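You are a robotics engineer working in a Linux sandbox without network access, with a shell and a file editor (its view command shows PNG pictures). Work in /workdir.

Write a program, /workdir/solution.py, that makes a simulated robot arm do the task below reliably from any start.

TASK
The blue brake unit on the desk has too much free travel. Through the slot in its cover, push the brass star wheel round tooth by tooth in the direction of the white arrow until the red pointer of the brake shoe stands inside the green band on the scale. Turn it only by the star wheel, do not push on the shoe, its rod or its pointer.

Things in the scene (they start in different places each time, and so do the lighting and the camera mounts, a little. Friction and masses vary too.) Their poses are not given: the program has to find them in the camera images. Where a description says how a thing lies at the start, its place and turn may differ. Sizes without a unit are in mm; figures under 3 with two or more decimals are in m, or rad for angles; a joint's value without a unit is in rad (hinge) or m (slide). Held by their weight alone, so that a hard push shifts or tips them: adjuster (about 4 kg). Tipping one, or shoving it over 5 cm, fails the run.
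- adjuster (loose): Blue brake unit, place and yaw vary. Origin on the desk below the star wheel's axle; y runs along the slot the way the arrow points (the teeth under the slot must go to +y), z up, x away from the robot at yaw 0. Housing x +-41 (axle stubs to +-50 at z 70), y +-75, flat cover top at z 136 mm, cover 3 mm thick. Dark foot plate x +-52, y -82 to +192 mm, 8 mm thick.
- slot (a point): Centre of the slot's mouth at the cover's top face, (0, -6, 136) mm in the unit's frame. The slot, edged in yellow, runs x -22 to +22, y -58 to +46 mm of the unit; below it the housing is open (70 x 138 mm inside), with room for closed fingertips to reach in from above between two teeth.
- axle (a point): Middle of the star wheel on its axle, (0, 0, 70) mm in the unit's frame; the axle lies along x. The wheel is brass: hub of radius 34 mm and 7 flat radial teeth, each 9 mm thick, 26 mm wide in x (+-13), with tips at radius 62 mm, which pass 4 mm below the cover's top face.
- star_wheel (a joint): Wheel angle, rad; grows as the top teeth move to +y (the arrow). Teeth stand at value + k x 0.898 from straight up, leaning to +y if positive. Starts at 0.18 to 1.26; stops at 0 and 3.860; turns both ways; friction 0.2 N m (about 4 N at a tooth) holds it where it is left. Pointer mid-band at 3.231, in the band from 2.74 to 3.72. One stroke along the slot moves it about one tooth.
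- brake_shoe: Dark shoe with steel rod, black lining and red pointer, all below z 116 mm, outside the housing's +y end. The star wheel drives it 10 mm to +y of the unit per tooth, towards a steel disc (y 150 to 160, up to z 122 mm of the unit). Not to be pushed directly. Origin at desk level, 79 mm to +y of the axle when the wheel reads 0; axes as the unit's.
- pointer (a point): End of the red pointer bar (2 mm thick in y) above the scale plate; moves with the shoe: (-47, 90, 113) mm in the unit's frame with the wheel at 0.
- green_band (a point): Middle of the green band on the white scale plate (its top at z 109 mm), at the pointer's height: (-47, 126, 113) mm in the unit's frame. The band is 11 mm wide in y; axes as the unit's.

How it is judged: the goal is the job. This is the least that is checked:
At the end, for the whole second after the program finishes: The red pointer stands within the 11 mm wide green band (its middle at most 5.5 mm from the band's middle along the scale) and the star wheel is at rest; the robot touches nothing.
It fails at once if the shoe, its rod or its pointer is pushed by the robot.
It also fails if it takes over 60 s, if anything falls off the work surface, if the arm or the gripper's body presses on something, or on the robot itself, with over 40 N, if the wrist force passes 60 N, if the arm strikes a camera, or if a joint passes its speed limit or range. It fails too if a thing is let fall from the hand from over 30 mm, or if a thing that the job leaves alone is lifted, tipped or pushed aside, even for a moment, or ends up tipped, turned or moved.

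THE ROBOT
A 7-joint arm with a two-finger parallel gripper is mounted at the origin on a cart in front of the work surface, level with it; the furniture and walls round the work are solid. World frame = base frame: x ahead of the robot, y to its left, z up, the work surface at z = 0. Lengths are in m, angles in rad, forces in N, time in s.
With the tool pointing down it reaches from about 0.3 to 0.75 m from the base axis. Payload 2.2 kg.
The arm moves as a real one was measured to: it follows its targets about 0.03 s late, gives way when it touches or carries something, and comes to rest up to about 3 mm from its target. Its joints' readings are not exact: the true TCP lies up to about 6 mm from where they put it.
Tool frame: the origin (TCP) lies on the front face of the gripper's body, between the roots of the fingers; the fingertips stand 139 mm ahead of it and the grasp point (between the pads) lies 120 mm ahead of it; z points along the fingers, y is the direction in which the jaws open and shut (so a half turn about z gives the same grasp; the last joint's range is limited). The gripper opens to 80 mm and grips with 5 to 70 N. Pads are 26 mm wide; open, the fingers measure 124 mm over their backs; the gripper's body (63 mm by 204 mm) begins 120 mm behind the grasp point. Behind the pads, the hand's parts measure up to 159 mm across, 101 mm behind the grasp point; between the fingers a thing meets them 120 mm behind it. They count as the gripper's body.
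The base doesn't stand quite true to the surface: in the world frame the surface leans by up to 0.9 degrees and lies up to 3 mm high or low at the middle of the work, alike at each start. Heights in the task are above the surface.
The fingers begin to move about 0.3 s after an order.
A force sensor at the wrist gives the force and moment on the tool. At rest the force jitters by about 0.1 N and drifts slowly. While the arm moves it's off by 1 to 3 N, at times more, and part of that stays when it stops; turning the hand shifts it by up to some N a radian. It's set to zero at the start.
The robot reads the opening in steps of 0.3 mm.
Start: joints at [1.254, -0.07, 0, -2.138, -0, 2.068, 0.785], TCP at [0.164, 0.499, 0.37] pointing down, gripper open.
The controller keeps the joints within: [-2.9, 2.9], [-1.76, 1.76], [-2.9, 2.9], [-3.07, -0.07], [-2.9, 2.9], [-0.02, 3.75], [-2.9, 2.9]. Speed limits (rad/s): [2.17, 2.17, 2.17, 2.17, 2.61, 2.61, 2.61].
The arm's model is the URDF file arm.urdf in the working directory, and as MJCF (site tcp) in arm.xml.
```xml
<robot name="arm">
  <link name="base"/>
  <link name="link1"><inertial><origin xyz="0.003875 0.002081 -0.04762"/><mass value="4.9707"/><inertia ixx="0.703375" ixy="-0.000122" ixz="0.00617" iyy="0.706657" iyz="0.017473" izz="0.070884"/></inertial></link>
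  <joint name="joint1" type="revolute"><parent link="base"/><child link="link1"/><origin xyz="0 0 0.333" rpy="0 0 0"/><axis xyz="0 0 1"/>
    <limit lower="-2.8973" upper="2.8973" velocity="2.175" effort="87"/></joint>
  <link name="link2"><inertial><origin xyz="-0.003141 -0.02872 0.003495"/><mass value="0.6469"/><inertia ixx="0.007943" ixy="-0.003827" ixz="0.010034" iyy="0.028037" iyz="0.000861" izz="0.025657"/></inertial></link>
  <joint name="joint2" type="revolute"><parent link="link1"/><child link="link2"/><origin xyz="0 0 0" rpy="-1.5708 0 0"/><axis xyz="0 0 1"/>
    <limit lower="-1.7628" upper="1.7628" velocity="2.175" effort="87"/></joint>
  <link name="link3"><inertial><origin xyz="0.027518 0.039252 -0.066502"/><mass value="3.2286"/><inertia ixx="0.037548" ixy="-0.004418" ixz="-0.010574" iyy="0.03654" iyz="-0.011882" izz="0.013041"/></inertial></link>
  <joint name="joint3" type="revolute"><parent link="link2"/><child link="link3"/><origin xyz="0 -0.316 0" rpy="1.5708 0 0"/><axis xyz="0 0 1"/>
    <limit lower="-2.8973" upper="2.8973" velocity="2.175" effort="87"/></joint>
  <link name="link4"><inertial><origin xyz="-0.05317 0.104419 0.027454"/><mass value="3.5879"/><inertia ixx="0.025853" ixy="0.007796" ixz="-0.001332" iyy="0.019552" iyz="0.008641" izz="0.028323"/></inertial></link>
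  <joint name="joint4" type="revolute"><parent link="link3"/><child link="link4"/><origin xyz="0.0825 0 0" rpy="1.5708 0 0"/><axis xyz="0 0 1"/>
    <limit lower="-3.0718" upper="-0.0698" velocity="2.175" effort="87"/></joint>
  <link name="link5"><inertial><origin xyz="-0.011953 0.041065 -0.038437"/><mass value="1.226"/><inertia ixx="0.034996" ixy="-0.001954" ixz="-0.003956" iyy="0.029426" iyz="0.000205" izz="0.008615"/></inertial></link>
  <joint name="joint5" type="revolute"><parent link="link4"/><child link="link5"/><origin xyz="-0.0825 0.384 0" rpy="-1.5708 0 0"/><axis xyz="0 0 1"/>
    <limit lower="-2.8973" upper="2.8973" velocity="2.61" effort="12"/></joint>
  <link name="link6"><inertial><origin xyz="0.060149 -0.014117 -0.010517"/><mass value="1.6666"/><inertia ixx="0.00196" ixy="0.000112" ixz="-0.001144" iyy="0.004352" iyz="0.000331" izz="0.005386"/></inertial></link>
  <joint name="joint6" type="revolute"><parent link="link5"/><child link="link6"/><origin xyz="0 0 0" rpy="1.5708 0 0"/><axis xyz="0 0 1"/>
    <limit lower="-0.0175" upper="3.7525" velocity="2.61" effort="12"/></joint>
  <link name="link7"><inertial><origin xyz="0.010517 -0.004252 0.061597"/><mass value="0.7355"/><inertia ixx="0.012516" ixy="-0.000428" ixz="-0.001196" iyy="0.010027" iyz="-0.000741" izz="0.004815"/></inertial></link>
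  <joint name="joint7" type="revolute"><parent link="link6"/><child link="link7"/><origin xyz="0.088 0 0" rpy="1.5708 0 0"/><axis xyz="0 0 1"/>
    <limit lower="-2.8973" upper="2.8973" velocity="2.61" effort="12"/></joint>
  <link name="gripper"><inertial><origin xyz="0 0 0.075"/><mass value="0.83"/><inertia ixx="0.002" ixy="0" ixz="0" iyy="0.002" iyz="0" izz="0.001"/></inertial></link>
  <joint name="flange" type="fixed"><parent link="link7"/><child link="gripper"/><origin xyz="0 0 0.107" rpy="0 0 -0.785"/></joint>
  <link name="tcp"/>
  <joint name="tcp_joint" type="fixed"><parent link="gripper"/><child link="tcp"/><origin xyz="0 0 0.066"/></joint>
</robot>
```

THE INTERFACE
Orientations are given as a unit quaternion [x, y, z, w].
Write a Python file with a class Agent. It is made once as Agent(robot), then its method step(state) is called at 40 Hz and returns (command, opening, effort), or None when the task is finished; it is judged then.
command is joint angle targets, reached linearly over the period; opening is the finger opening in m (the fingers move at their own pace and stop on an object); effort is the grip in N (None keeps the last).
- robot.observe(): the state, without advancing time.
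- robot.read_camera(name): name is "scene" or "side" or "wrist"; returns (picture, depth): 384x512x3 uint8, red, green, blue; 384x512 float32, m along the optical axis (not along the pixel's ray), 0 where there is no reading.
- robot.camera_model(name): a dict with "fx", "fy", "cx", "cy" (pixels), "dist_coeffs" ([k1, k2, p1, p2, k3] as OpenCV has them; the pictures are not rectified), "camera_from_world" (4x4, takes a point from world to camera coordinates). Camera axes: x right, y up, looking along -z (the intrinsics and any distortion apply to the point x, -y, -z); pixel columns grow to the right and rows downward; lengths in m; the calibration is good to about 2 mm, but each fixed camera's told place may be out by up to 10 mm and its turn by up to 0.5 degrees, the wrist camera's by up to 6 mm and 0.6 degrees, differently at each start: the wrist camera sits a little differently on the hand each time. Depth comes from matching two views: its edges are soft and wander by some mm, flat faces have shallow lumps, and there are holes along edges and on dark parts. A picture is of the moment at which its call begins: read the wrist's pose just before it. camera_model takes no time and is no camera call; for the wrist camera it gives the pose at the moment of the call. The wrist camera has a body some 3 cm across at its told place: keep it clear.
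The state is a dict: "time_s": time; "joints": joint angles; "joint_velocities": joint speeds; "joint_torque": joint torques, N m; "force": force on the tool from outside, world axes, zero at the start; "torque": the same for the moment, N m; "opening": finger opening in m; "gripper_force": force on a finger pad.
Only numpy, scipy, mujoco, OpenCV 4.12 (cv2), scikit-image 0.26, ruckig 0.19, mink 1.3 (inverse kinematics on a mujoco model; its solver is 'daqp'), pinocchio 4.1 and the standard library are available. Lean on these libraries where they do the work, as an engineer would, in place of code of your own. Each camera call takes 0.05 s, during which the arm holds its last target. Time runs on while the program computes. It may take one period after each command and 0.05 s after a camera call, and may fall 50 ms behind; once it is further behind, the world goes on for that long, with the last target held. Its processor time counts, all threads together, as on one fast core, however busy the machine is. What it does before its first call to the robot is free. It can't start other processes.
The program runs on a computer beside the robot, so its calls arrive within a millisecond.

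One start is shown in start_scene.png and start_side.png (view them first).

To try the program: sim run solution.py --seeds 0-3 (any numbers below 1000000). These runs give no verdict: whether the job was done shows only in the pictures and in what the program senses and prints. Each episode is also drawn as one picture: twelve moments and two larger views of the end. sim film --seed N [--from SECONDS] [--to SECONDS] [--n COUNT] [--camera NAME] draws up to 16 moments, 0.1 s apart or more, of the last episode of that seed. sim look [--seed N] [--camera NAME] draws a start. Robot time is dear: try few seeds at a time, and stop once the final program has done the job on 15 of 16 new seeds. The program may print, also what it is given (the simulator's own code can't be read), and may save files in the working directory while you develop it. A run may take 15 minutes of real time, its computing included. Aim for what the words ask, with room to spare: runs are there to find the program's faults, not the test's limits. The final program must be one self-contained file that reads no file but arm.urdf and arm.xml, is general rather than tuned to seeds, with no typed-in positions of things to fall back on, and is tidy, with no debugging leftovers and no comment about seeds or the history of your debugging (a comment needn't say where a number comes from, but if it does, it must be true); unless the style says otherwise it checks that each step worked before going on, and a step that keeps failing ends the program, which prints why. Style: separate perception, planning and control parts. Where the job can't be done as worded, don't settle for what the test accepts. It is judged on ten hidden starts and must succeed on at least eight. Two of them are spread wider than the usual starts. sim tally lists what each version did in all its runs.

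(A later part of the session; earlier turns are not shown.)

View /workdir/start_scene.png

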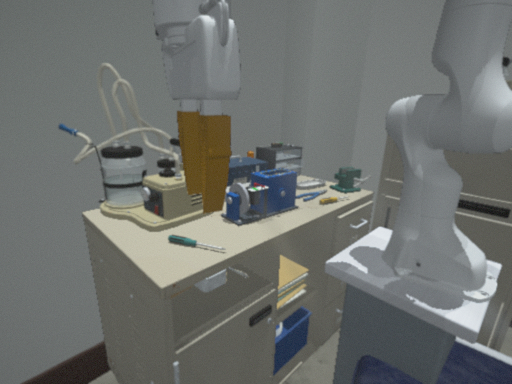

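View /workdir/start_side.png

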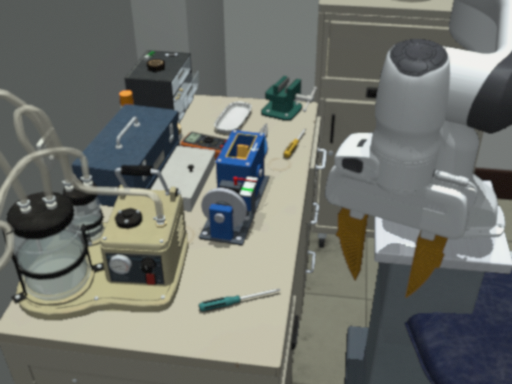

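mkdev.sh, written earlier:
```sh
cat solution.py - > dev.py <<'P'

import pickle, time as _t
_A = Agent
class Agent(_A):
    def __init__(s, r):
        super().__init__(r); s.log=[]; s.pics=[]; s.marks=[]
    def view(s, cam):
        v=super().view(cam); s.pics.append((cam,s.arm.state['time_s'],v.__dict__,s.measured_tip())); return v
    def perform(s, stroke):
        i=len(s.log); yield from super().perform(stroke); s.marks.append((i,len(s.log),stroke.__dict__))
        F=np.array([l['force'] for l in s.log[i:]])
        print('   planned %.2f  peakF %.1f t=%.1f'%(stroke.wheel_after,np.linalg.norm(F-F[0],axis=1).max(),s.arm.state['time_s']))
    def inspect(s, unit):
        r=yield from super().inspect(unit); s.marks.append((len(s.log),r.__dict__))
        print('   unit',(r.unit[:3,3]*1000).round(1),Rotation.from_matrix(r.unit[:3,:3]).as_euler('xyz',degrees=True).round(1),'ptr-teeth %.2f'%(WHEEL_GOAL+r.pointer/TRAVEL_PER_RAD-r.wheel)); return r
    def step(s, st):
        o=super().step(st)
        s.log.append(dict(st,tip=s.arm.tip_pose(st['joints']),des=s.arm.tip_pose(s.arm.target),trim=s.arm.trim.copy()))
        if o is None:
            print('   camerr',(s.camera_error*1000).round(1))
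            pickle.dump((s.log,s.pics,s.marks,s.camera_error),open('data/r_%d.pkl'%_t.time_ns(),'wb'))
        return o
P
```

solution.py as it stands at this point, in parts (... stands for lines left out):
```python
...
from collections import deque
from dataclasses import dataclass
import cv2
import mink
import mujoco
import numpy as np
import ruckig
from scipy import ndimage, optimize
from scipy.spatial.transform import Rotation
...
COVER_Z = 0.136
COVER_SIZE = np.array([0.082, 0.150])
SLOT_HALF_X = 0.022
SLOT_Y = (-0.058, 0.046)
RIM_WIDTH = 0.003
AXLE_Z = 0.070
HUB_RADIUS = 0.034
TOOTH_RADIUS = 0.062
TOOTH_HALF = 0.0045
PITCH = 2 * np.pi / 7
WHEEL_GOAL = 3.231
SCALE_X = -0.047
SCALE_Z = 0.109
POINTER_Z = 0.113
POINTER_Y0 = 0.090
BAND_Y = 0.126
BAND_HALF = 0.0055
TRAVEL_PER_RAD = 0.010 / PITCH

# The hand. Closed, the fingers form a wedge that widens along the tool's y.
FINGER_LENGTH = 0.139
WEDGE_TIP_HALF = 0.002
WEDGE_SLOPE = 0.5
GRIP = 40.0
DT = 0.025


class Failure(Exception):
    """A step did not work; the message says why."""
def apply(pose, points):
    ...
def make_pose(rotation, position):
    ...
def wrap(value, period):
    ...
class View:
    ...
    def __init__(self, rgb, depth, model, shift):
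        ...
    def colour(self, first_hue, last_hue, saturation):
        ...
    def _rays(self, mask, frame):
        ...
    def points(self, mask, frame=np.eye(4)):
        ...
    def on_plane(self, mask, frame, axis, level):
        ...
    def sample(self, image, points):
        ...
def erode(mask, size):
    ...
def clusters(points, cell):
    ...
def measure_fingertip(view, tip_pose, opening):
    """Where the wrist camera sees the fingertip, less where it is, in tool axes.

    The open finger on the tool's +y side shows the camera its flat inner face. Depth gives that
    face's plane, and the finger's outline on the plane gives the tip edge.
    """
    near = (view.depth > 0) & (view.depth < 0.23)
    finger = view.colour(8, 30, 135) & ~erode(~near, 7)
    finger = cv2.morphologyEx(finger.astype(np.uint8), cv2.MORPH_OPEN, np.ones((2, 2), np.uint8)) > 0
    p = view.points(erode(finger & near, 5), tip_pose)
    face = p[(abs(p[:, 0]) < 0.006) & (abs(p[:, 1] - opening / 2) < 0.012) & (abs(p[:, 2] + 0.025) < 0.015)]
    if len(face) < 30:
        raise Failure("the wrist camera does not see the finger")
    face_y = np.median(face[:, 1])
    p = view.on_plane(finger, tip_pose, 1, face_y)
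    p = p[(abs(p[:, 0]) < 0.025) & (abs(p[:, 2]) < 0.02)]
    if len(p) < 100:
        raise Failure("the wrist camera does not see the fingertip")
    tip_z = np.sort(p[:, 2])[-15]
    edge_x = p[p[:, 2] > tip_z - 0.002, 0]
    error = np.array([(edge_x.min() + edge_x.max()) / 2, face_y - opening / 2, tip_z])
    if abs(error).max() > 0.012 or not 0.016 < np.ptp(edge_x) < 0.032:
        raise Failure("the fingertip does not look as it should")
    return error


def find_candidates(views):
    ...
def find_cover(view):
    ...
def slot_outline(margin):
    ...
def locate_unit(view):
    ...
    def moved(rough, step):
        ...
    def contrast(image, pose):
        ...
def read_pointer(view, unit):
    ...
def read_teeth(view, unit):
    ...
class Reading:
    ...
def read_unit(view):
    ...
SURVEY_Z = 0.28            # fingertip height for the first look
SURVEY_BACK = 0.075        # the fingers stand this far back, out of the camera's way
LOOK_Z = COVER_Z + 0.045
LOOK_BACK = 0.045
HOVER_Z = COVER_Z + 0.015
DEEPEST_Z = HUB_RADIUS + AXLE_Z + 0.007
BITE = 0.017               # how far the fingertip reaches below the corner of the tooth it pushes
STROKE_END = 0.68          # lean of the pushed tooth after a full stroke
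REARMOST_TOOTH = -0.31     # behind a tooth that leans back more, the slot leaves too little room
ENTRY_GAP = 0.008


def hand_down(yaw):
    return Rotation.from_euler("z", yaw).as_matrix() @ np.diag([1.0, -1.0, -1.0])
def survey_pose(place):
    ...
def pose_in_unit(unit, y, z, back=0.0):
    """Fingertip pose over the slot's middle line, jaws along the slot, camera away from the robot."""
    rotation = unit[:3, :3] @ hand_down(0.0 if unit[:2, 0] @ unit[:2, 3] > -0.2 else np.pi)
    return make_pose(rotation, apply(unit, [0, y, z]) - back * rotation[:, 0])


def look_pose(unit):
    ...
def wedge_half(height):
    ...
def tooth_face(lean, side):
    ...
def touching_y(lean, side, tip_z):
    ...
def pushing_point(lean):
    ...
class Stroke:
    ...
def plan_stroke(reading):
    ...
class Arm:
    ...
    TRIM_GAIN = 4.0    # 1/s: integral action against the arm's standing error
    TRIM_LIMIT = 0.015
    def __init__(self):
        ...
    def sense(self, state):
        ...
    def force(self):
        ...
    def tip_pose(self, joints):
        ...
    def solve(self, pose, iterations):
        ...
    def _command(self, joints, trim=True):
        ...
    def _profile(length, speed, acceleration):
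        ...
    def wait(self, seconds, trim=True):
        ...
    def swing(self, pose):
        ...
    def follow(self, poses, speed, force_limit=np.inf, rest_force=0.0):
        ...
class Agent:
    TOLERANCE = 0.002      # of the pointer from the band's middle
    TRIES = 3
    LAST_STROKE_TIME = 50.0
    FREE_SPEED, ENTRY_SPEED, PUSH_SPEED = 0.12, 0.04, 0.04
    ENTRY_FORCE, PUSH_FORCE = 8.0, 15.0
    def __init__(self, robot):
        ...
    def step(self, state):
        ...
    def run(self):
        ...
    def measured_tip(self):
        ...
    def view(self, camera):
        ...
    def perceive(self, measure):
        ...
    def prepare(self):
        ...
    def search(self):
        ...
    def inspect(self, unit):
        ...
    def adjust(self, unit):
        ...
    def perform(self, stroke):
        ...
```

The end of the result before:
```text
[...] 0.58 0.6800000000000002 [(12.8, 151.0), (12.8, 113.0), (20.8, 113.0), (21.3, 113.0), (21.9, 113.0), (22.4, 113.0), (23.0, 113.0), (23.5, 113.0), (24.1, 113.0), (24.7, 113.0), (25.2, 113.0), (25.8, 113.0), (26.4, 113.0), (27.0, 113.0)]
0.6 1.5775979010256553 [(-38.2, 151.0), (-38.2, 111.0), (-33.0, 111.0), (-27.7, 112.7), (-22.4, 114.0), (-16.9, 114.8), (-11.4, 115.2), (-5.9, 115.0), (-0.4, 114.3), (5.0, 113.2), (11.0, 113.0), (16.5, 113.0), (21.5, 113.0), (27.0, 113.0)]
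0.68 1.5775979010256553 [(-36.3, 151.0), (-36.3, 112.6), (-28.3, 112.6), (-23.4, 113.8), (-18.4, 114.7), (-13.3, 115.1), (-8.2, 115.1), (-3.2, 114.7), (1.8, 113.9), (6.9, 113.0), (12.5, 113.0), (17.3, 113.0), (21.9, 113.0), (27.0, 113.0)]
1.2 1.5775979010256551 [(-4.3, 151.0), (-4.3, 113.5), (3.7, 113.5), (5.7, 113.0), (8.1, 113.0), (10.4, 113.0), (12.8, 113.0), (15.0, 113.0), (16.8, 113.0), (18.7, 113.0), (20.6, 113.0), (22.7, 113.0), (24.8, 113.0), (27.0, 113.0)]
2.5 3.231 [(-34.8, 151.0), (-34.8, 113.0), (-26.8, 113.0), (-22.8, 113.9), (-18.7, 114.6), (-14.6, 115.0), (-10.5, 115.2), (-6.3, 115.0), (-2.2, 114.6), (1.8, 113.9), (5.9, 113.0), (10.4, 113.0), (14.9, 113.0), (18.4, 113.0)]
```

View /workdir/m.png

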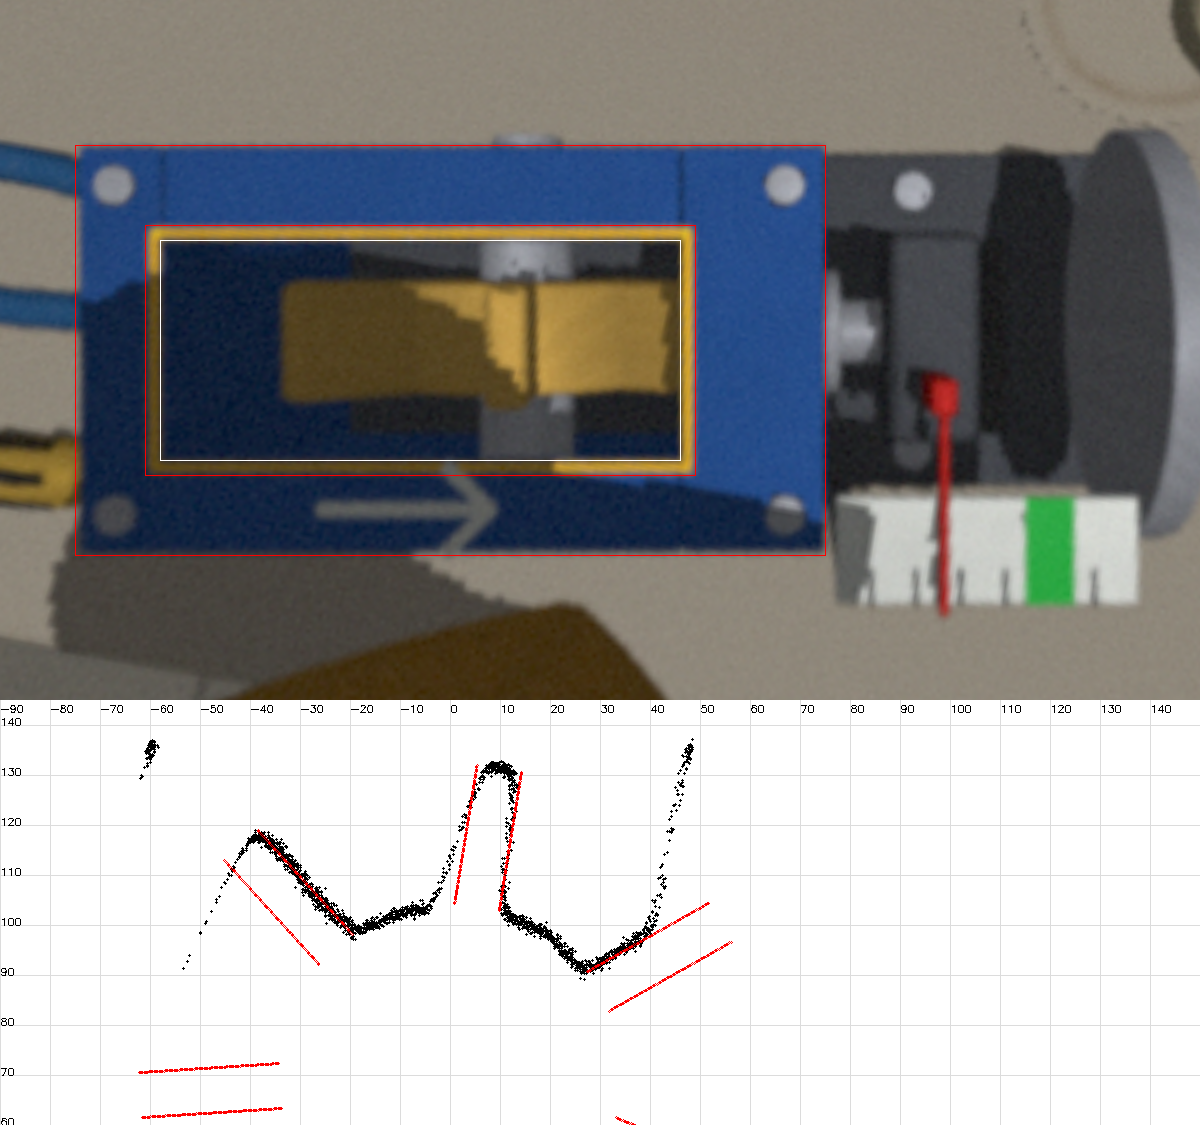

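```bash
cd /workdir; sh mkdev.sh; sim run dev.py --seeds 0-1
```

```text
seed 0: ran (24.85 s)
  peaks (forces smoothed over 0.04 s; joint_speed as a share of its limit): {'wrist_N': 5.49, 'joint_speed': 0.44}
  printed:
    Wheel at 1.06 rad, pointer -24.2 mm from mid-band.
       unit [ 4.617e+02  9.600e+00 -2.000e-01] [  0.3  -0.4 -10.5] ptr-teeth -0.00
       planned 1.58  peakF 5.6 t=8.9
    Wheel at 1.62 rad, pointer -17.9 mm from mid-band.
       unit [ 4.618e+02  9.500e+00 -2.000e-01] [  0.3  -0.4 -10.2] ptr-teeth 0.01
       planned 2.48  peakF 5.5 t=15.7
    Wheel at 2.52 rad, pointer -8.3 mm from mid-band.
       unit [ 4.617e+02  9.500e+00 -2.000e-01] [  0.3  -0.4 -10.6] ptr-teeth -0.04
       planned 3.23  peakF 5.5 t=22.2
    Wheel at 3.27 rad, pointer +0.4 mm from mid-band.
       unit [ 4.617e+02  9.500e+00 -2.000e-01] [  0.3  -0.5 -10.6] ptr-teeth -0.01
    Done: the pointer stands in the green band.
       camerr [-2.6  0.9 -6.1]
seed 1: ran (30.75 s)
  peaks (forces smoothed over 0.04 s; joint_speed as a share of its limit): {'wrist_N': 5.81, 'joint_speed': 0.44}
  printed:
    Wheel at 0.52 rad, pointer -30.0 mm from mid-band.
       unit [446.3 156.5  -2.4] [-0.1 -0.3 18.9] ptr-teeth 0.02
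       planned 0.68  peakF 6.7 t=8.1
    Wheel at 0.73 rad, pointer -27.7 mm from mid-band.
       unit [446.4 156.5  -2.5] [-0.1 -0.3 18.9] ptr-teeth 0.01
       planned 1.58  peakF 6.0 t=14.8
    Wheel at 1.63 rad, pointer -17.7 mm from mid-band.
       unit [446.3 156.5  -2.5] [-0.1 -0.2 18.9] ptr-teeth 0.01
       planned 2.48  peakF 5.8 t=21.6
    Wheel at 2.52 rad, pointer -8.3 mm from mid-band.
       unit [446.2 156.4  -2.5] [-0.1 -0.2 18.9] ptr-teeth -0.04
       planned 3.23  peakF 5.2 t=28.1
    Wheel at 3.26 rad, pointer +0.5 mm from mid-band.
       unit [446.3 156.4  -2.4] [-0.1 -0.2 18.9] ptr-teeth 0.02
    Done: the pointer stands in the green band.
       camerr [-1.  -4.8 -7.3]
seed 0 drawn, picture: /workdir/pics/film_3_0.png
seed 1 drawn, picture: /workdir/pics/film_3_1.png
2 run
```

View /workdir/pics/film_3_1.png

```bash
cd /workdir; cat > an.py <<'E'
import pickle,glob,sys,numpy as np
from solution import *
np.set_printoptions(precision=1,suppress=True,linewidth=160)
log,pics,marks,ce=pickle.load(open(sorted(glob.glob('data/r_*'))[int(sys.argv[1])],'rb'))
U=np.linalg.inv(marks[0][1]['unit'])
i,j,_=[m for m in marks if len(m)==3][int(sys.argv[2])]
for l in log[i:j:4]:
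    print('%.2f'%l['time_s'],apply(U,l['des'][:3,3])*1000,apply(U,l['tip'][:3,3])*1000,'F',U[:3,:3]@l['force'],'trim',l['trim']*1000,'%.1f'%(l['opening']*1000))
E
python an.py -1 1
```

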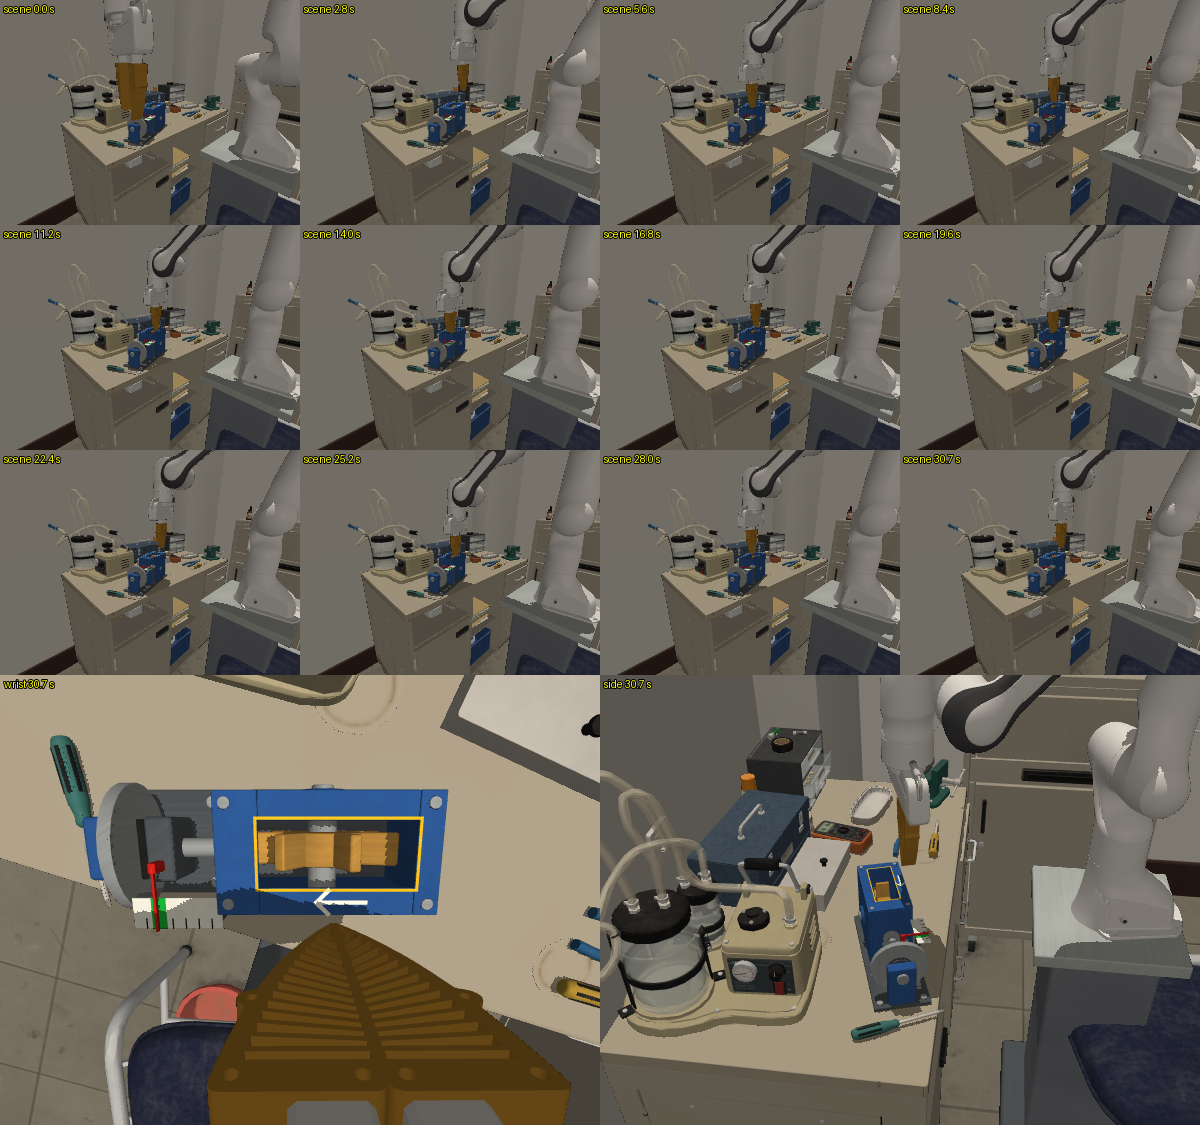

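```text
9.18 [-45.  -0. 181.] [-45.8  -0.1 180.9] F [-0.3  0.1 -0. ] trim [ 0.1 -0.7  0.3  0.1 -1.9 -1.2 -1.4] 0.6
9.32 [-44.1  -0.7 180.4] [-45.8  -0.  180.8] F [-0.4  0.5  0.2] trim [-1.   0.1  1.5  1.  -1.8 -1.  -1.3] 0.6
9.43 [-40.3  -3.5 177.9] [-44.8  -0.9 180.1] F [-1.3  1.   0.1] trim [-2.4  2.1  2.6  2.5 -1.6 -0.2 -1.8] 0.6
9.53 [-33.3  -8.7 173.2] [-39.2  -4.9 176.8] F [-1.6  1.1  0.5] trim [-3.1  5.2  2.5  4.6 -1.6  0.6 -2.6] 0.6
9.62 [-24.8 -15.  167.6] [-30.  -11.7 170.1] F [-0.9 -0.2  0.9] trim [-2.   6.6  1.1  5.9 -1.7  0.5 -2.9] 0.6
9.72 [-16.3 -21.3 161.9] [-20.1 -18.7 163. ] F [ 0.  -0.6 -0.6] trim [-0.6  4.6  0.4  5.6 -1.9 -0.6 -2.3] 0.6
9.82 [ -8.2 -27.3 156.5] [-11.9 -24.5 158.4] F [0.3 0.2 0.4] trim [ 0.   2.2  0.2  4.6 -2.  -1.6 -1.8] 0.6
9.93 [ -2.5 -31.5 152.7] [ -5.2 -29.7 154.8] F [-0.5  0.2 -0.1] trim [ 0.1  1.9  0.1  4.3 -1.8 -1.6 -1.8] 0.6
10.03 [ -0.2 -33.3 151.1] [ -0.5 -33.6 151.2] F [ 0.3 -0.4 -0.3] trim [ 0.3  1.2  0.3  3.6 -1.2 -1.4 -1.8] 0.6
10.12 [  0.  -33.5 151. ] [  0.8 -34.4 150.1] F [-0.4 -0.2  0.1] trim [-0.3 -0.8  1.5  2.3 -0.3 -1.6 -1.6] 0.6
10.22 [  0.  -33.5 151. ] [  1.3 -33.5 151.2] F [-0.1  0.1  0.2] trim [-1.8 -2.1  2.9  1.1  0.8 -1.7 -1.7] 0.6
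10.32 [  0.  -33.5 151. ] [  1.1 -33.4 151.5] F [-0.2 -0.1  0.4] trim [-2.7 -2.7  3.3  0.   1.7 -1.9 -1.7] 0.6
10.43 [  0.  -33.5 151. ] [  0.2 -34.  150.8] F [-0.4 -0.   0.1] trim [-3.  -3.   3.7 -0.4  2.2 -2.  -1.8] 0.6
10.53 [  0.  -33.5 151. ] [  0.1 -33.7 150.7] F [-0.3  0.2  0.1] trim [-3.  -3.3  3.9 -0.5  2.7 -2.2 -1.8] 0.6
10.62 [  0.  -33.5 150.8] [  0.2 -33.3 150.9] F [ 0.   0.2 -0.1] trim [-3.2 -3.5  4.  -0.6  2.9 -2.3 -1.9] 0.6
10.72 [  0.  -33.5 149.4] [  0.  -33.4 150.8] F [-0.1  0.1 -0.1] trim [-3.8 -3.4  4.4 -0.8  3.1 -2.1 -2.1] 0.6
10.82 [  0.  -33.5 146.4] [ -1.2 -33.6 149.6] F [-0.4  0.6  0.6] trim [-3.9 -2.3  4.5 -0.9  3.3 -0.3 -2.5] 0.6
10.93 [  0.  -33.5 142.5] [ -1.2 -33.3 146.1] F [-0.3  0.1  0.5] trim [-3.9 -0.2  4.5 -0.4  3.5  2.  -3.1] 0.6
11.03 [  0.  -33.5 138.5] [ -0.6 -33.3 140.3] F [-0.8  0.3  0. ] trim [-4.   0.9  4.5  0.2  3.7  2.7 -3.6] 0.6
11.12 [  0.  -33.5 134.5] [  0.1 -33.6 135.7] F [-0.1  0.2 -0.6] trim [-4.1  0.1  4.4  0.3  3.9  2.2 -4. ] 0.6
11.22 [  0.  -33.5 130.5] [  0.1 -33.6 132.9] F [-0.5  0.1  0.3] trim [-4.  -0.3  4.5  0.1  4.   2.1 -4.1] 0.6
11.32 [  0.  -33.5 126.5] [ -0.3 -33.4 129.5] F [-0.3  0.7  0.4] trim [-3.9  0.4  4.4  0.1  4.   2.9 -4.1] 0.6
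11.43 [  0.  -33.5 122.5] [ -0.3 -33.3 124.7] F [-0.3  0.1 -0.3] trim [-4.   1.   4.4  0.4  4.   3.3 -4.3] 0.6
11.53 [  0.  -33.5 118.5] [  0.1 -33.6 120.2] F [-0.3 -0.4 -0.4] trim [-3.9  0.7  4.3  0.5  4.1  2.9 -4.4] 0.6
11.62 [  0.  -33.5 115.3] [  0.2 -33.5 116.8] F [-0.5 -0.1 -0.1] trim [-3.8  0.2  4.3  0.3  4.1  2.7 -4.4] 0.6
11.72 [  0.  -33.5 113.7] [  0.1 -33.4 114.3] F [-0.7 -0.1 -0.1] trim [-3.8  0.1  4.3  0.3  4.1  2.5 -4.4] 0.6
11.82 [  0.  -33.5 113.3] [  0.1 -33.4 113.3] F [-0.5  0.1 -0.4] trim [-3.8  0.1  4.3  0.5  4.2  2.1 -4.4] 0.6
11.93 [  0.  -33.4 113.3] [  0.2 -33.5 113.3] F [-0.6 -0.   0. ] trim [-3.8  0.1  4.3  0.6  4.2  1.7 -4.5] 0.6
12.03 [  0.  -32.3 113.3] [  0.2 -33.3 113.2] F [-0.3 -0.4 -0.1] trim [-3.7  0.1  4.3  0.7  4.2  1.3 -4.3] 0.6
12.12 [  0.  -29.7 113.3] [  0.2 -31.8 113.3] F [-0.1 -0.3 -0.2] trim [-3.3 -0.1  4.2  0.8  3.9  1.  -3.3] 0.6
12.22 [  0.  -26.  113.3] [  0.4 -28.8 113.3] F [-0.5  0.3  0.7] trim [-1.8 -0.3  3.4  0.6  3.4  0.6 -1.5] 0.6
12.32 [  0. -22. 114.] [  0.7 -25.4 113.4] F [-1.6 -4.2  2.6] trim [ 0.  -0.8  2.3  0.2  2.8  0.2 -0. ] 0.6
12.43 [  0.  -18.1 114.6] [  0.6 -22.8 114.1] F [-1.4 -4.5  1.5] trim [ 2.  -1.5  2.3 -0.2  2.4 -0.4  2.1] 0.6
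12.53 [  0.  -14.1 115. ] [  0.6 -17.3 114.7] F [-1.2 -3.6  1.5] trim [ 3.4 -2.1  2.5 -0.6  2.1 -0.9  3.8] 0.6
12.62 [  0.  -10.1 115.1] [  0.5 -11.7 115. ] F [-0.3 -2.9  0.7] trim [ 3.6 -2.5  2.2 -1.   1.9 -1.2  4.1] 0.6
12.72 [  0.   -6.1 115. ] [  0.5  -8.2 114.9] F [-0.6 -3.6  0.8] trim [ 3.5 -3.   2.  -1.2  1.7 -1.6  3.9] 0.6
12.82 [  0.   -2.1 114.5] [  0.3  -5.  114.8] F [ 0.1 -3.7  0.7] trim [ 3.9 -3.3  2.1 -1.5  1.5 -1.8  4.3] 0.6
12.93 [  0.    1.8 113.9] [  0.1  -0.5 114.6] F [ 0.9 -3.7  1.1] trim [ 4.3 -3.3  2.1 -1.8  1.4 -1.5  4.8] 0.6
13.03 [  0.    5.8 113.3] [ -0.4   4.  114.3] F [-0.1 -3.2  1.1] trim [ 4.2 -2.7  2.  -2.   1.3 -0.5  4.7] 0.6
13.12 [  0.    9.7 113. ] [ -0.7   7.5 113.9] F [ 0.4 -3.2  0.9] trim [ 4.1 -1.6  1.9 -1.7  1.2  0.7  4.7] 0.6
13.22 [  0.   13.7 113. ] [ -0.9  11.2 113.4] F [ 0.3 -3.9  0.7] trim [ 4.3 -0.3  2.  -0.9  1.   1.4  4.9] 0.6
13.32 [  0.   17.7 113. ] [ -1.   14.9 112.9] F [ 0.1 -4.6  0.5] trim [4.6 0.6 2.  0.  1.2 1.6 5.1] 0.6
13.43 [  0.   21.7 113. ] [ -0.9  18.1 112.9] F [-0.5 -5.7  0.7] trim [5.  1.5 2.3 1.2 2.2 1.5 5. ] 0.6
13.53 [  0.   24.9 113. ] [ -0.5  22.4 113.2] F [-0.6 -5.   0.8] trim [5.5 2.4 2.6 2.2 3.2 1.3 5. ] 0.6
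13.62 [  0.   26.6 113. ] [ -0.1  26.3 113.2] F [-0.5 -4.1  1.3] trim [5.3 3.  2.5 2.8 4.2 1.1 4.3] 0.6
13.72 [  0.   26.9 113. ] [ -0.   27.5 113. ] F [-0.6 -3.4  1.4] trim [5.3 3.2 1.6 3.  5.2 0.8 2.9] 0.6
13.82 [  0.   26.9 113. ] [  0.   27.4 113. ] F [-0.8 -2.8  1.3] trim [ 6.4  3.3 -0.1  3.2  5.9  0.6  1.8] 0.6
13.93 [  0.   26.9 113. ] [  0.   27.4 113. ] F [-0.9 -2.4  1.3] trim [ 7.   3.4 -1.2  3.3  6.4  0.3  0.6] 0.6
14.03 [  0.   26.4 113.6] [  0.   27.3 113. ] F [-0.9 -2.2  1.2] trim [ 7.3  3.4 -2.   3.5  6.7 -0.  -0.6] 0.6
14.12 [  0.   23.8 116.1] [  0.3  27.1 113.2] F [-0.4  0.4 -0.4] trim [ 7.2  2.8 -2.8  3.7  6.7 -1.  -2. ] 0.6
14.22 [  0.   22.6 122.4] [  1.4  25.3 115.7] F [-0.2  0.3 -0.3] trim [ 6.2  0.2 -3.7  3.4  5.7 -3.8 -3.3] 0.6
14.32 [  0.   22.2 130.3] [  1.5  23.  124.3] F [-0.4  0.1 -0.3] trim [ 5.3 -3.1 -3.3  2.6  4.6 -6.8 -3.3] 0.6
14.43 [  0.   21.7 138.3] [  0.4  22.8 135.9] F [-0.1  0.2  0.4] trim [ 4.6 -3.1 -2.8  1.9  3.5 -6.7 -2.8] 0.6
14.53 [  0.   21.3 145.4] [ -0.7  22.7 143.4] F [-0.8  0.8  0.4] trim [ 4.1 -0.9 -2.8  1.9  2.4 -4.8 -2.7] 0.6
14.62 [  0.   21.  149.6] [ -0.2  22.2 147.3] F [ 0.   0.6 -0. ] trim [ 3.6 -0.2 -3.   2.2  1.3 -4.4 -2.7] 0.6
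14.72 [  0.   20.9 150.9] [  0.3  21.6 150. ] F [-0.1  0.   0.3] trim [ 3.3 -1.1 -2.9  1.8  0.1 -4.6 -2.2] 0.6
```

```bash
cd /workdir; sed -i 's/np.sort(p\[:, 2\])\[-15\]/np.sort(p[:, 2])[-3]/; s/tip_z - 0.002, 0\]/tip_z - 0.003, 0]/; s/^STROKE_END = 0.68 /STROKE_END = 0.66 /' solution.py; sh mkdev.sh; sim run dev.py --seeds 2-7
```

```text
seed 2: ran (25.17 s)
  peaks (forces smoothed over 0.04 s; joint_speed as a share of its limit): {'wrist_N': 5.38, 'joint_speed': 0.44}
  printed:
    Wheel at 0.83 rad, pointer -26.6 mm from mid-band.
       unit [460.9  34.8  -0.5] [-0.4 -0.5 -8.5] ptr-teeth 0.01
       planned 1.56  peakF 5.6 t=9.1
    Wheel at 1.60 rad, pointer -18.1 mm from mid-band.
       unit [461.   34.7  -0.5] [-0.4 -0.5 -8.5] ptr-teeth 0.01
       planned 2.46  peakF 5.5 t=15.9
    Wheel at 2.48 rad, pointer -8.3 mm from mid-band.
       unit [460.6  34.8  -0.5] [-0.4 -0.5 -8.5] ptr-teeth 0.00
       planned 3.23  peakF 5.0 t=22.5
    Wheel at 3.24 rad, pointer +0.3 mm from mid-band.
       unit [460.6  34.8  -0.5] [-0.4 -0.5 -8.5] ptr-teeth 0.02
    Done: the pointer stands in the green band.
       camerr [-4.1  0.7 -2.8]
seed 3: ran (31.32 s)
  peaks (forces smoothed over 0.04 s; joint_speed as a share of its limit): {'wrist_N': 5.18, 'joint_speed': 0.44}
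  printed:
    Wheel at 0.29 rad, pointer -33.0 mm from mid-band.
       unit [482.7  88.6  -0.5] [ 0.1 -0.3  7.2] ptr-teeth -0.02
       planned 0.66  peakF 5.4 t=8.4
    Wheel at 0.69 rad, pointer -28.3 mm from mid-band.
       unit [482.8  88.7  -0.5] [ 0.1 -0.3  7.2] ptr-teeth -0.00
       planned 1.56  peakF 5.6 t=15.2
    Wheel at 1.59 rad, pointer -18.2 mm from mid-band.
       unit [482.7  88.6  -0.5] [ 0.  -0.2  7.2] ptr-teeth 0.01
       planned 2.46  peakF 5.7 t=22.1
    Wheel at 2.48 rad, pointer -8.5 mm from mid-band.
       unit [482.8  88.7  -0.5] [ 0.1 -0.2  7.1] ptr-teeth -0.01
       planned 3.23  peakF 4.9 t=28.7
    Wheel at 3.24 rad, pointer +0.2 mm from mid-band.
       unit [483.   88.7  -0.5] [ 0.1 -0.3  7.2] ptr-teeth 0.01
    Done: the pointer stands in the green band.
       camerr [ 1.1 -0.7 -6.9]
seed 4: ran (30.77 s)
  peaks (forces smoothed over 0.04 s; joint_speed as a share of its limit): {'wrist_N': 5.57, 'joint_speed': 0.44}
  printed:
    Wheel at 0.58 rad, pointer -29.5 mm from mid-band.
       unit [485.5 123.8  -2.8] [-0.2 -0.1 20.3] ptr-teeth 0.01
       planned 0.66  peakF 5.7 t=8.1
    Wheel at 0.71 rad, pointer -28.1 mm from mid-band.
       unit [485.8 124.   -2.8] [-0.2 -0.2 20.3] ptr-teeth 0.00
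       planned 1.56  peakF 5.7 t=14.8
    Wheel at 1.61 rad, pointer -18.0 mm from mid-band.
       unit [485.7 123.8  -2.8] [-0.2 -0.2 20.3] ptr-teeth 0.01
       planned 2.46  peakF 6.0 t=21.6
    Wheel at 2.50 rad, pointer -8.6 mm from mid-band.
       unit [485.9 124.   -2.8] [-0.1 -0.3 20.3] ptr-teeth -0.04
       planned 3.23  peakF 5.1 t=28.1
    Wheel at 3.25 rad, pointer +0.2 mm from mid-band.
       unit [485.8 123.8  -2.8] [-0.2 -0.2 20.2] ptr-teeth 0.00
    Done: the pointer stands in the green band.
       camerr [ 3.  -1.1 -1.9]
seed 5: ran (31.3 s)
  peaks (forces smoothed over 0.04 s; joint_speed as a share of its limit): {'wrist_N': 5.51, 'joint_speed': 0.44}
  printed:
    Wheel at 0.24 rad, pointer -33.4 mm from mid-band.
       unit [448.6 158.5  -1.6] [-0.1 -0.4 -2.5] ptr-teeth -0.00
       planned 0.66  peakF 6.2 t=8.4
    Wheel at 0.70 rad, pointer -28.3 mm from mid-band.
       unit [448.3 158.5  -1.6] [-0.1 -0.4 -2.5] ptr-teeth -0.00
       planned 1.56  peakF 6.2 t=15.2
    Wheel at 1.60 rad, pointer -18.2 mm from mid-band.
       unit [448.2 158.5  -1.6] [-0.1 -0.4 -2.4] ptr-teeth 0.00
       planned 2.46  peakF 6.4 t=22.0
    Wheel at 2.49 rad, pointer -8.5 mm from mid-band.
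       unit [448.7 158.5  -1.6] [-0.1 -0.4 -2.4] ptr-teeth -0.02
       planned 3.23  peakF 6.0 t=28.6
    Wheel at 3.25 rad, pointer +0.2 mm from mid-band.
       unit [448.7 158.6  -1.6] [-0.  -0.4 -2.4] ptr-teeth -0.00
    Done: the pointer stands in the green band.
       camerr [ 4.4  1.  -2.3]
seed 6: ran (24.62 s)
  peaks (forces smoothed over 0.04 s; joint_speed as a share of its limit): {'wrist_N': 5.25, 'joint_speed': 0.44}
  printed:
    Wheel at 1.24 rad, pointer -22.2 mm from mid-band.
       unit [ 4.71e+02  1.19e+01 -3.00e-01] [-0.1 -0.3  0.9] ptr-teeth 0.00
       planned 1.56  peakF 5.5 t=8.5
    Wheel at 1.58 rad, pointer -18.5 mm from mid-band.
       unit [ 4.708e+02  1.180e+01 -4.000e-01] [-0.  -0.3  0.8] ptr-teeth -0.00
       planned 2.46  peakF 5.3 t=15.3
    Wheel at 2.49 rad, pointer -8.5 mm from mid-band.
       unit [ 4.71e+02  1.18e+01 -4.00e-01] [-0.1 -0.2  0.8] ptr-teeth -0.02
       planned 3.23  peakF 4.9 t=22.0
    Wheel at 3.25 rad, pointer +0.3 mm from mid-band.
       unit [ 4.71e+02  1.18e+01 -4.00e-01] [-0.1 -0.3  0.8] ptr-teeth 0.01
    Done: the pointer stands in the green band.
       camerr [ 0.   1.  -8.4]
seed 7: ran (30.9 s)
  peaks (forces smoothed over 0.04 s; joint_speed as a share of its limit): {'wrist_N': 5.54, 'joint_speed': 0.44}
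  printed:
    Wheel at 0.51 rad, pointer -30.5 mm from mid-band.
       unit [418.8 126.   -1.4] [-0.2 -0.1 -3.6] ptr-teeth -0.01
       planned 0.66  peakF 5.9 t=8.2
    Wheel at 0.71 rad, pointer -28.2 mm from mid-band.
       unit [418.7 125.9  -1.4] [-0.2 -0.2 -3.6] ptr-teeth -0.01
       planned 1.56  peakF 6.8 t=14.9
    Wheel at 1.61 rad, pointer -18.1 mm from mid-band.
       unit [418.7 126.   -1.4] [-0.2 -0.1 -3.7] ptr-teeth 0.00
       planned 2.46  peakF 5.7 t=21.7
    Wheel at 2.50 rad, pointer -8.6 mm from mid-band.
       unit [418.5 125.9  -1.4] [-0.2 -0.1 -3.7] ptr-teeth -0.05
       planned 3.23  peakF 6.2 t=28.2
    Wheel at 3.27 rad, pointer +0.6 mm from mid-band.
       unit [418.7 125.9  -1.4] [-0.2 -0.1 -3.7] ptr-teeth 0.01
    Done: the pointer stands in the green band.
       camerr [ 0.8 -1.7 -4.8]
seed 2 drawn, picture: /workdir/pics/film_9_2.png
seed 3 drawn, picture: /workdir/pics/film_9_3.png
seed 4 drawn, picture: /workdir/pics/film_9_4.png
seed 5 drawn, picture: /workdir/pics/film_9_5.png
seed 6 drawn, picture: /workdir/pics/film_9_6.png
seed 7 drawn, picture: /workdir/pics/film_9_7.png
6 run
```

```bash
cd /workdir; cat solution.py - > touch.py <<'E'

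_A=Agent
class Agent(_A):
    def adjust(s, unit):
        r=yield from s.inspect(unit)
        yield from s.perform(plan_stroke(r))
        r=yield from s.inspect(r.unit); U=r.unit; a=s.arm
        def P(x,y,z):
            p=pose_in_unit(U,y/1000,z/1000); p[:3,3]+=U[:3,0]*x/1000; return p
        def touch(name,p0,p1):
            yield from a.follow([P(*p0)],0.06); yield from a.wait(0.4); f=a.force()
            free=yield from a.follow([P(*p1)],0.006,2.0,f)
            print(name,'free' if free else 'touch',(apply(np.linalg.inv(U),s.measured_tip()[:3,3])*1000).round(1),(U[:3,:3].T@(a.force()-f)).round(1))
            yield from a.follow([P(*p0)],0.04)
        yield from a.follow([P(0,-67,152)],0.1)
        yield from touch('cover',(0,-67,145),(0,-67,130))
        yield from a.follow([P(0,-35,152)],0.1)
        yield from touch('+x',(0,-35,114),(15,-35,114))
        yield from touch('-x',(0,-35,114),(-15,-35,114))
        yield from touch('rear',(0,-35,114),(0,-50,114))
        yield from a.follow([P(0,-35,170)],0.06)
        print(s.camera_error*1000)
E
sim run touch.py --seeds 5-6
```

```text
seed 5: ran (26.77 s)
  peaks (forces smoothed over 0.04 s; joint_speed as a share of its limit): {'wrist_N': 5.5, 'joint_speed': 0.44}
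  printed:
    Wheel at 0.24 rad, pointer -33.3 mm from mid-band.
    Wheel at 0.70 rad, pointer -28.2 mm from mid-band.
    cover touch [-1.000e-01 -6.700e+01  1.402e+02] [-0.7 -0.3  2.1]
    +x touch [  9.5 -35.1 113.9] [-1.9  0.4  0.7]
    -x touch [ -9.  -34.9 114.1] [ 2.2 -0.1 -0.6]
    rear touch [  0.  -42.9 114.1] [-0.6  1.9 -0.3]
    [ 4.3670967   0.97681799 -2.3009575 ]
seed 6: ran (27.07 s)
  peaks (forces smoothed over 0.04 s; joint_speed as a share of its limit): {'wrist_N': 4.88, 'joint_speed': 0.44}
  printed:
    Wheel at 1.24 rad, pointer -22.2 mm from mid-band.
    Wheel at 1.58 rad, pointer -18.5 mm from mid-band.
    cover touch [ -0.  -67.  139.6] [-0.9  0.1  2.1]
    +x touch [  9.4 -35.  113.9] [-2.1  0.   0. ]
    -x touch [ -9.  -35.2 114.1] [ 1.9 -0.2 -0.6]
    rear touch [ -0.2 -43.2 114.2] [-0.5  2.1  0.4]
    [ 0.03427302  1.04583797 -8.43429503]
seed 5 drawn, picture: /workdir/pics/film_11_5.png
seed 6 drawn, picture: /workdir/pics/film_11_6.png
2 run
```

```bash
cd /workdir; python - <<'E'
s=open('solution.py').read()
s=s.replace("WEDGE_TIP_HALF = 0.002\n","OUTLINE_SHORTFALL = 0.004  # the fingertip touches this far beyond where its outline seems to end\nWEDGE_TIP_HALF = 0.002\n")
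s=s.replace("face_y - opening / 2, tip_z])","face_y - opening / 2, tip_z + OUTLINE_SHORTFALL])")
s=s.replace("STROKE_END = 0.66 ","STROKE_END = 0.68 ")
s=s.replace('''camera away from the robot."""
    rotation = unit[:3, :3] @ hand_down(0.0 if unit[:2, 0] @ unit[:2, 3] > -0.2 else np.pi)
''','''camera away from the robot."""
    faces_away = unit[:2, 0] @ unit[:2, 3] > -0.2 * np.linalg.norm(unit[:2, 3])
    rotation = unit[:3, :3] @ hand_down(0.0 if faces_away else np.pi)
''')
open('solution.py','w').write(s)
E
cat > stress.py <<'E'
import pickle,glob,collections,numpy as np
from solution import *
def mk(d,g):
    v=View.__new__(View);v.__dict__.update(d);v.rgb=np.clip(d['rgb']*np.array(g),0,255).astype('u1')
    v.hue,v.saturation,v.value=cv2.split(cv2.cvtColor(v.rgb,cv2.COLOR_RGB2HSV));return v
for g in [(1,1,1),(.45,.45,.45),(1.7,1.7,1.7),(1.15,1,.82),(.85,1,1.18)]:
    bad=collections.Counter();dev=np.zeros(4);n=0;cands=[]
    for f in sorted(glob.glob('data/r_*')):
        log,pics,marks,ce=pickle.load(open(f,'rb'));U=marks[0][1]['unit']
        for k,(cam,t,d,tip) in enumerate(pics):
            try:
                n+=1
                if k==0: dev[0]=max(dev[0],abs(measure_fingertip(mk(d,g),tip,.08)-measure_fingertip(mk(d,(1,1,1)),tip,.08)).max()*1000)
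                elif k==1:
                    c=find_candidates([mk(d,g),mk(pics[2][2],g)]);cands.append(len(c));dev[1]=max(dev[1],np.linalg.norm(c[0]-U[:2,3])*1000)
                elif k==3: dev[2]=max(dev[2],np.linalg.norm(locate_unit(mk(d,g))[:3,3]-U[:3,3])*1000)
                elif k>3: dev[3]=max(dev[3],abs(read_unit(mk(d,g)).pointer-read_unit(mk(d,(1,1,1))).pointer)*1000)
            except (Failure,IndexError) as e: bad[str(e)]+=1
    print(g,n,dev.round(1),cands,dict(bad))
E
python stress.py
sh mkdev.sh; cat dev.py - > inj.py <<'E'
_B=Agent
class Agent(_B):
    first=True
    def perform(s,st):
        if s.first:
            s.first=False
            for p in st.entry+st.push+st.leave: p[0,3]+=0.016
        yield from super().perform(st)
E
sim run inj.py --seeds 8
```

```text
(1, 1, 1) 69 [ 0.  17.1  1.8  0. ] [1, 1, 1, 1, 1, 1, 1, 1] {}
(0.45, 0.45, 0.45) 69 [ 0.3 27.2  1.8  0.1] [2, 1, 1, 1, 1, 1, 1, 1] {}
(1.7, 1.7, 1.7) 69 [ 0.1 17.1  1.8  0.3] [1, 1, 1, 1, 1, 1, 1, 1] {}
(1.15, 1, 0.82) 69 [ 2.1 54.7  1.8  0.3] [1, 1, 1, 1, 0, 1, 1, 1] {'the wrist camera does not see the blue cover': 6, 'list index out of range': 1}
(0.85, 1, 1.18) 69 [ 1.1 21.5  1.8  0.3] [1, 1, 1, 1, 1, 2, 4, 1] {'the wrist camera does not see the finger': 4, 'the fingertip does not look as it should': 1}
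seed 8: ran (29.2 s)
  peaks (forces smoothed over 0.04 s; joint_speed as a share of its limit): {'wrist_N': 15.83, 'joint_speed': 0.38}
  printed:
    Wheel at 1.12 rad, pointer -23.6 mm from mid-band.
       unit [453.  118.4   2.5] [-0.5 -0.3 13.6] ptr-teeth -0.01
    Too much force on the fingers: backing out.
       planned 1.58  peakF 16.1 t=6.9
    Wheel at 1.12 rad, pointer -23.4 mm from mid-band.
       unit [453.  118.4   2.4] [-0.5 -0.4 13.5] ptr-teeth 0.02
       planned 1.58  peakF 5.1 t=13.0
    Wheel at 1.56 rad, pointer -18.5 mm from mid-band.
       unit [452.9 118.4   2.5] [-0.5 -0.3 13.5] ptr-teeth 0.01
       planned 2.48  peakF 5.7 t=19.9
    Wheel at 2.46 rad, pointer -8.7 mm from mid-band.
       unit [452.9 118.4   2.5] [-0.5 -0.3 13.5] ptr-teeth -0.01
       planned 3.23  peakF 5.3 t=26.6
    Wheel at 3.20 rad, pointer -0.3 mm from mid-band.
       unit [453.  118.4   2.5] [-0.5 -0.3 13.5] ptr-teeth 0.00
    Done: the pointer stands in the green band.
       camerr [ 0.  -2.7 -2.6]
seed 8 drawn, picture: /workdir/pics/film_12_8.png
1 run
```

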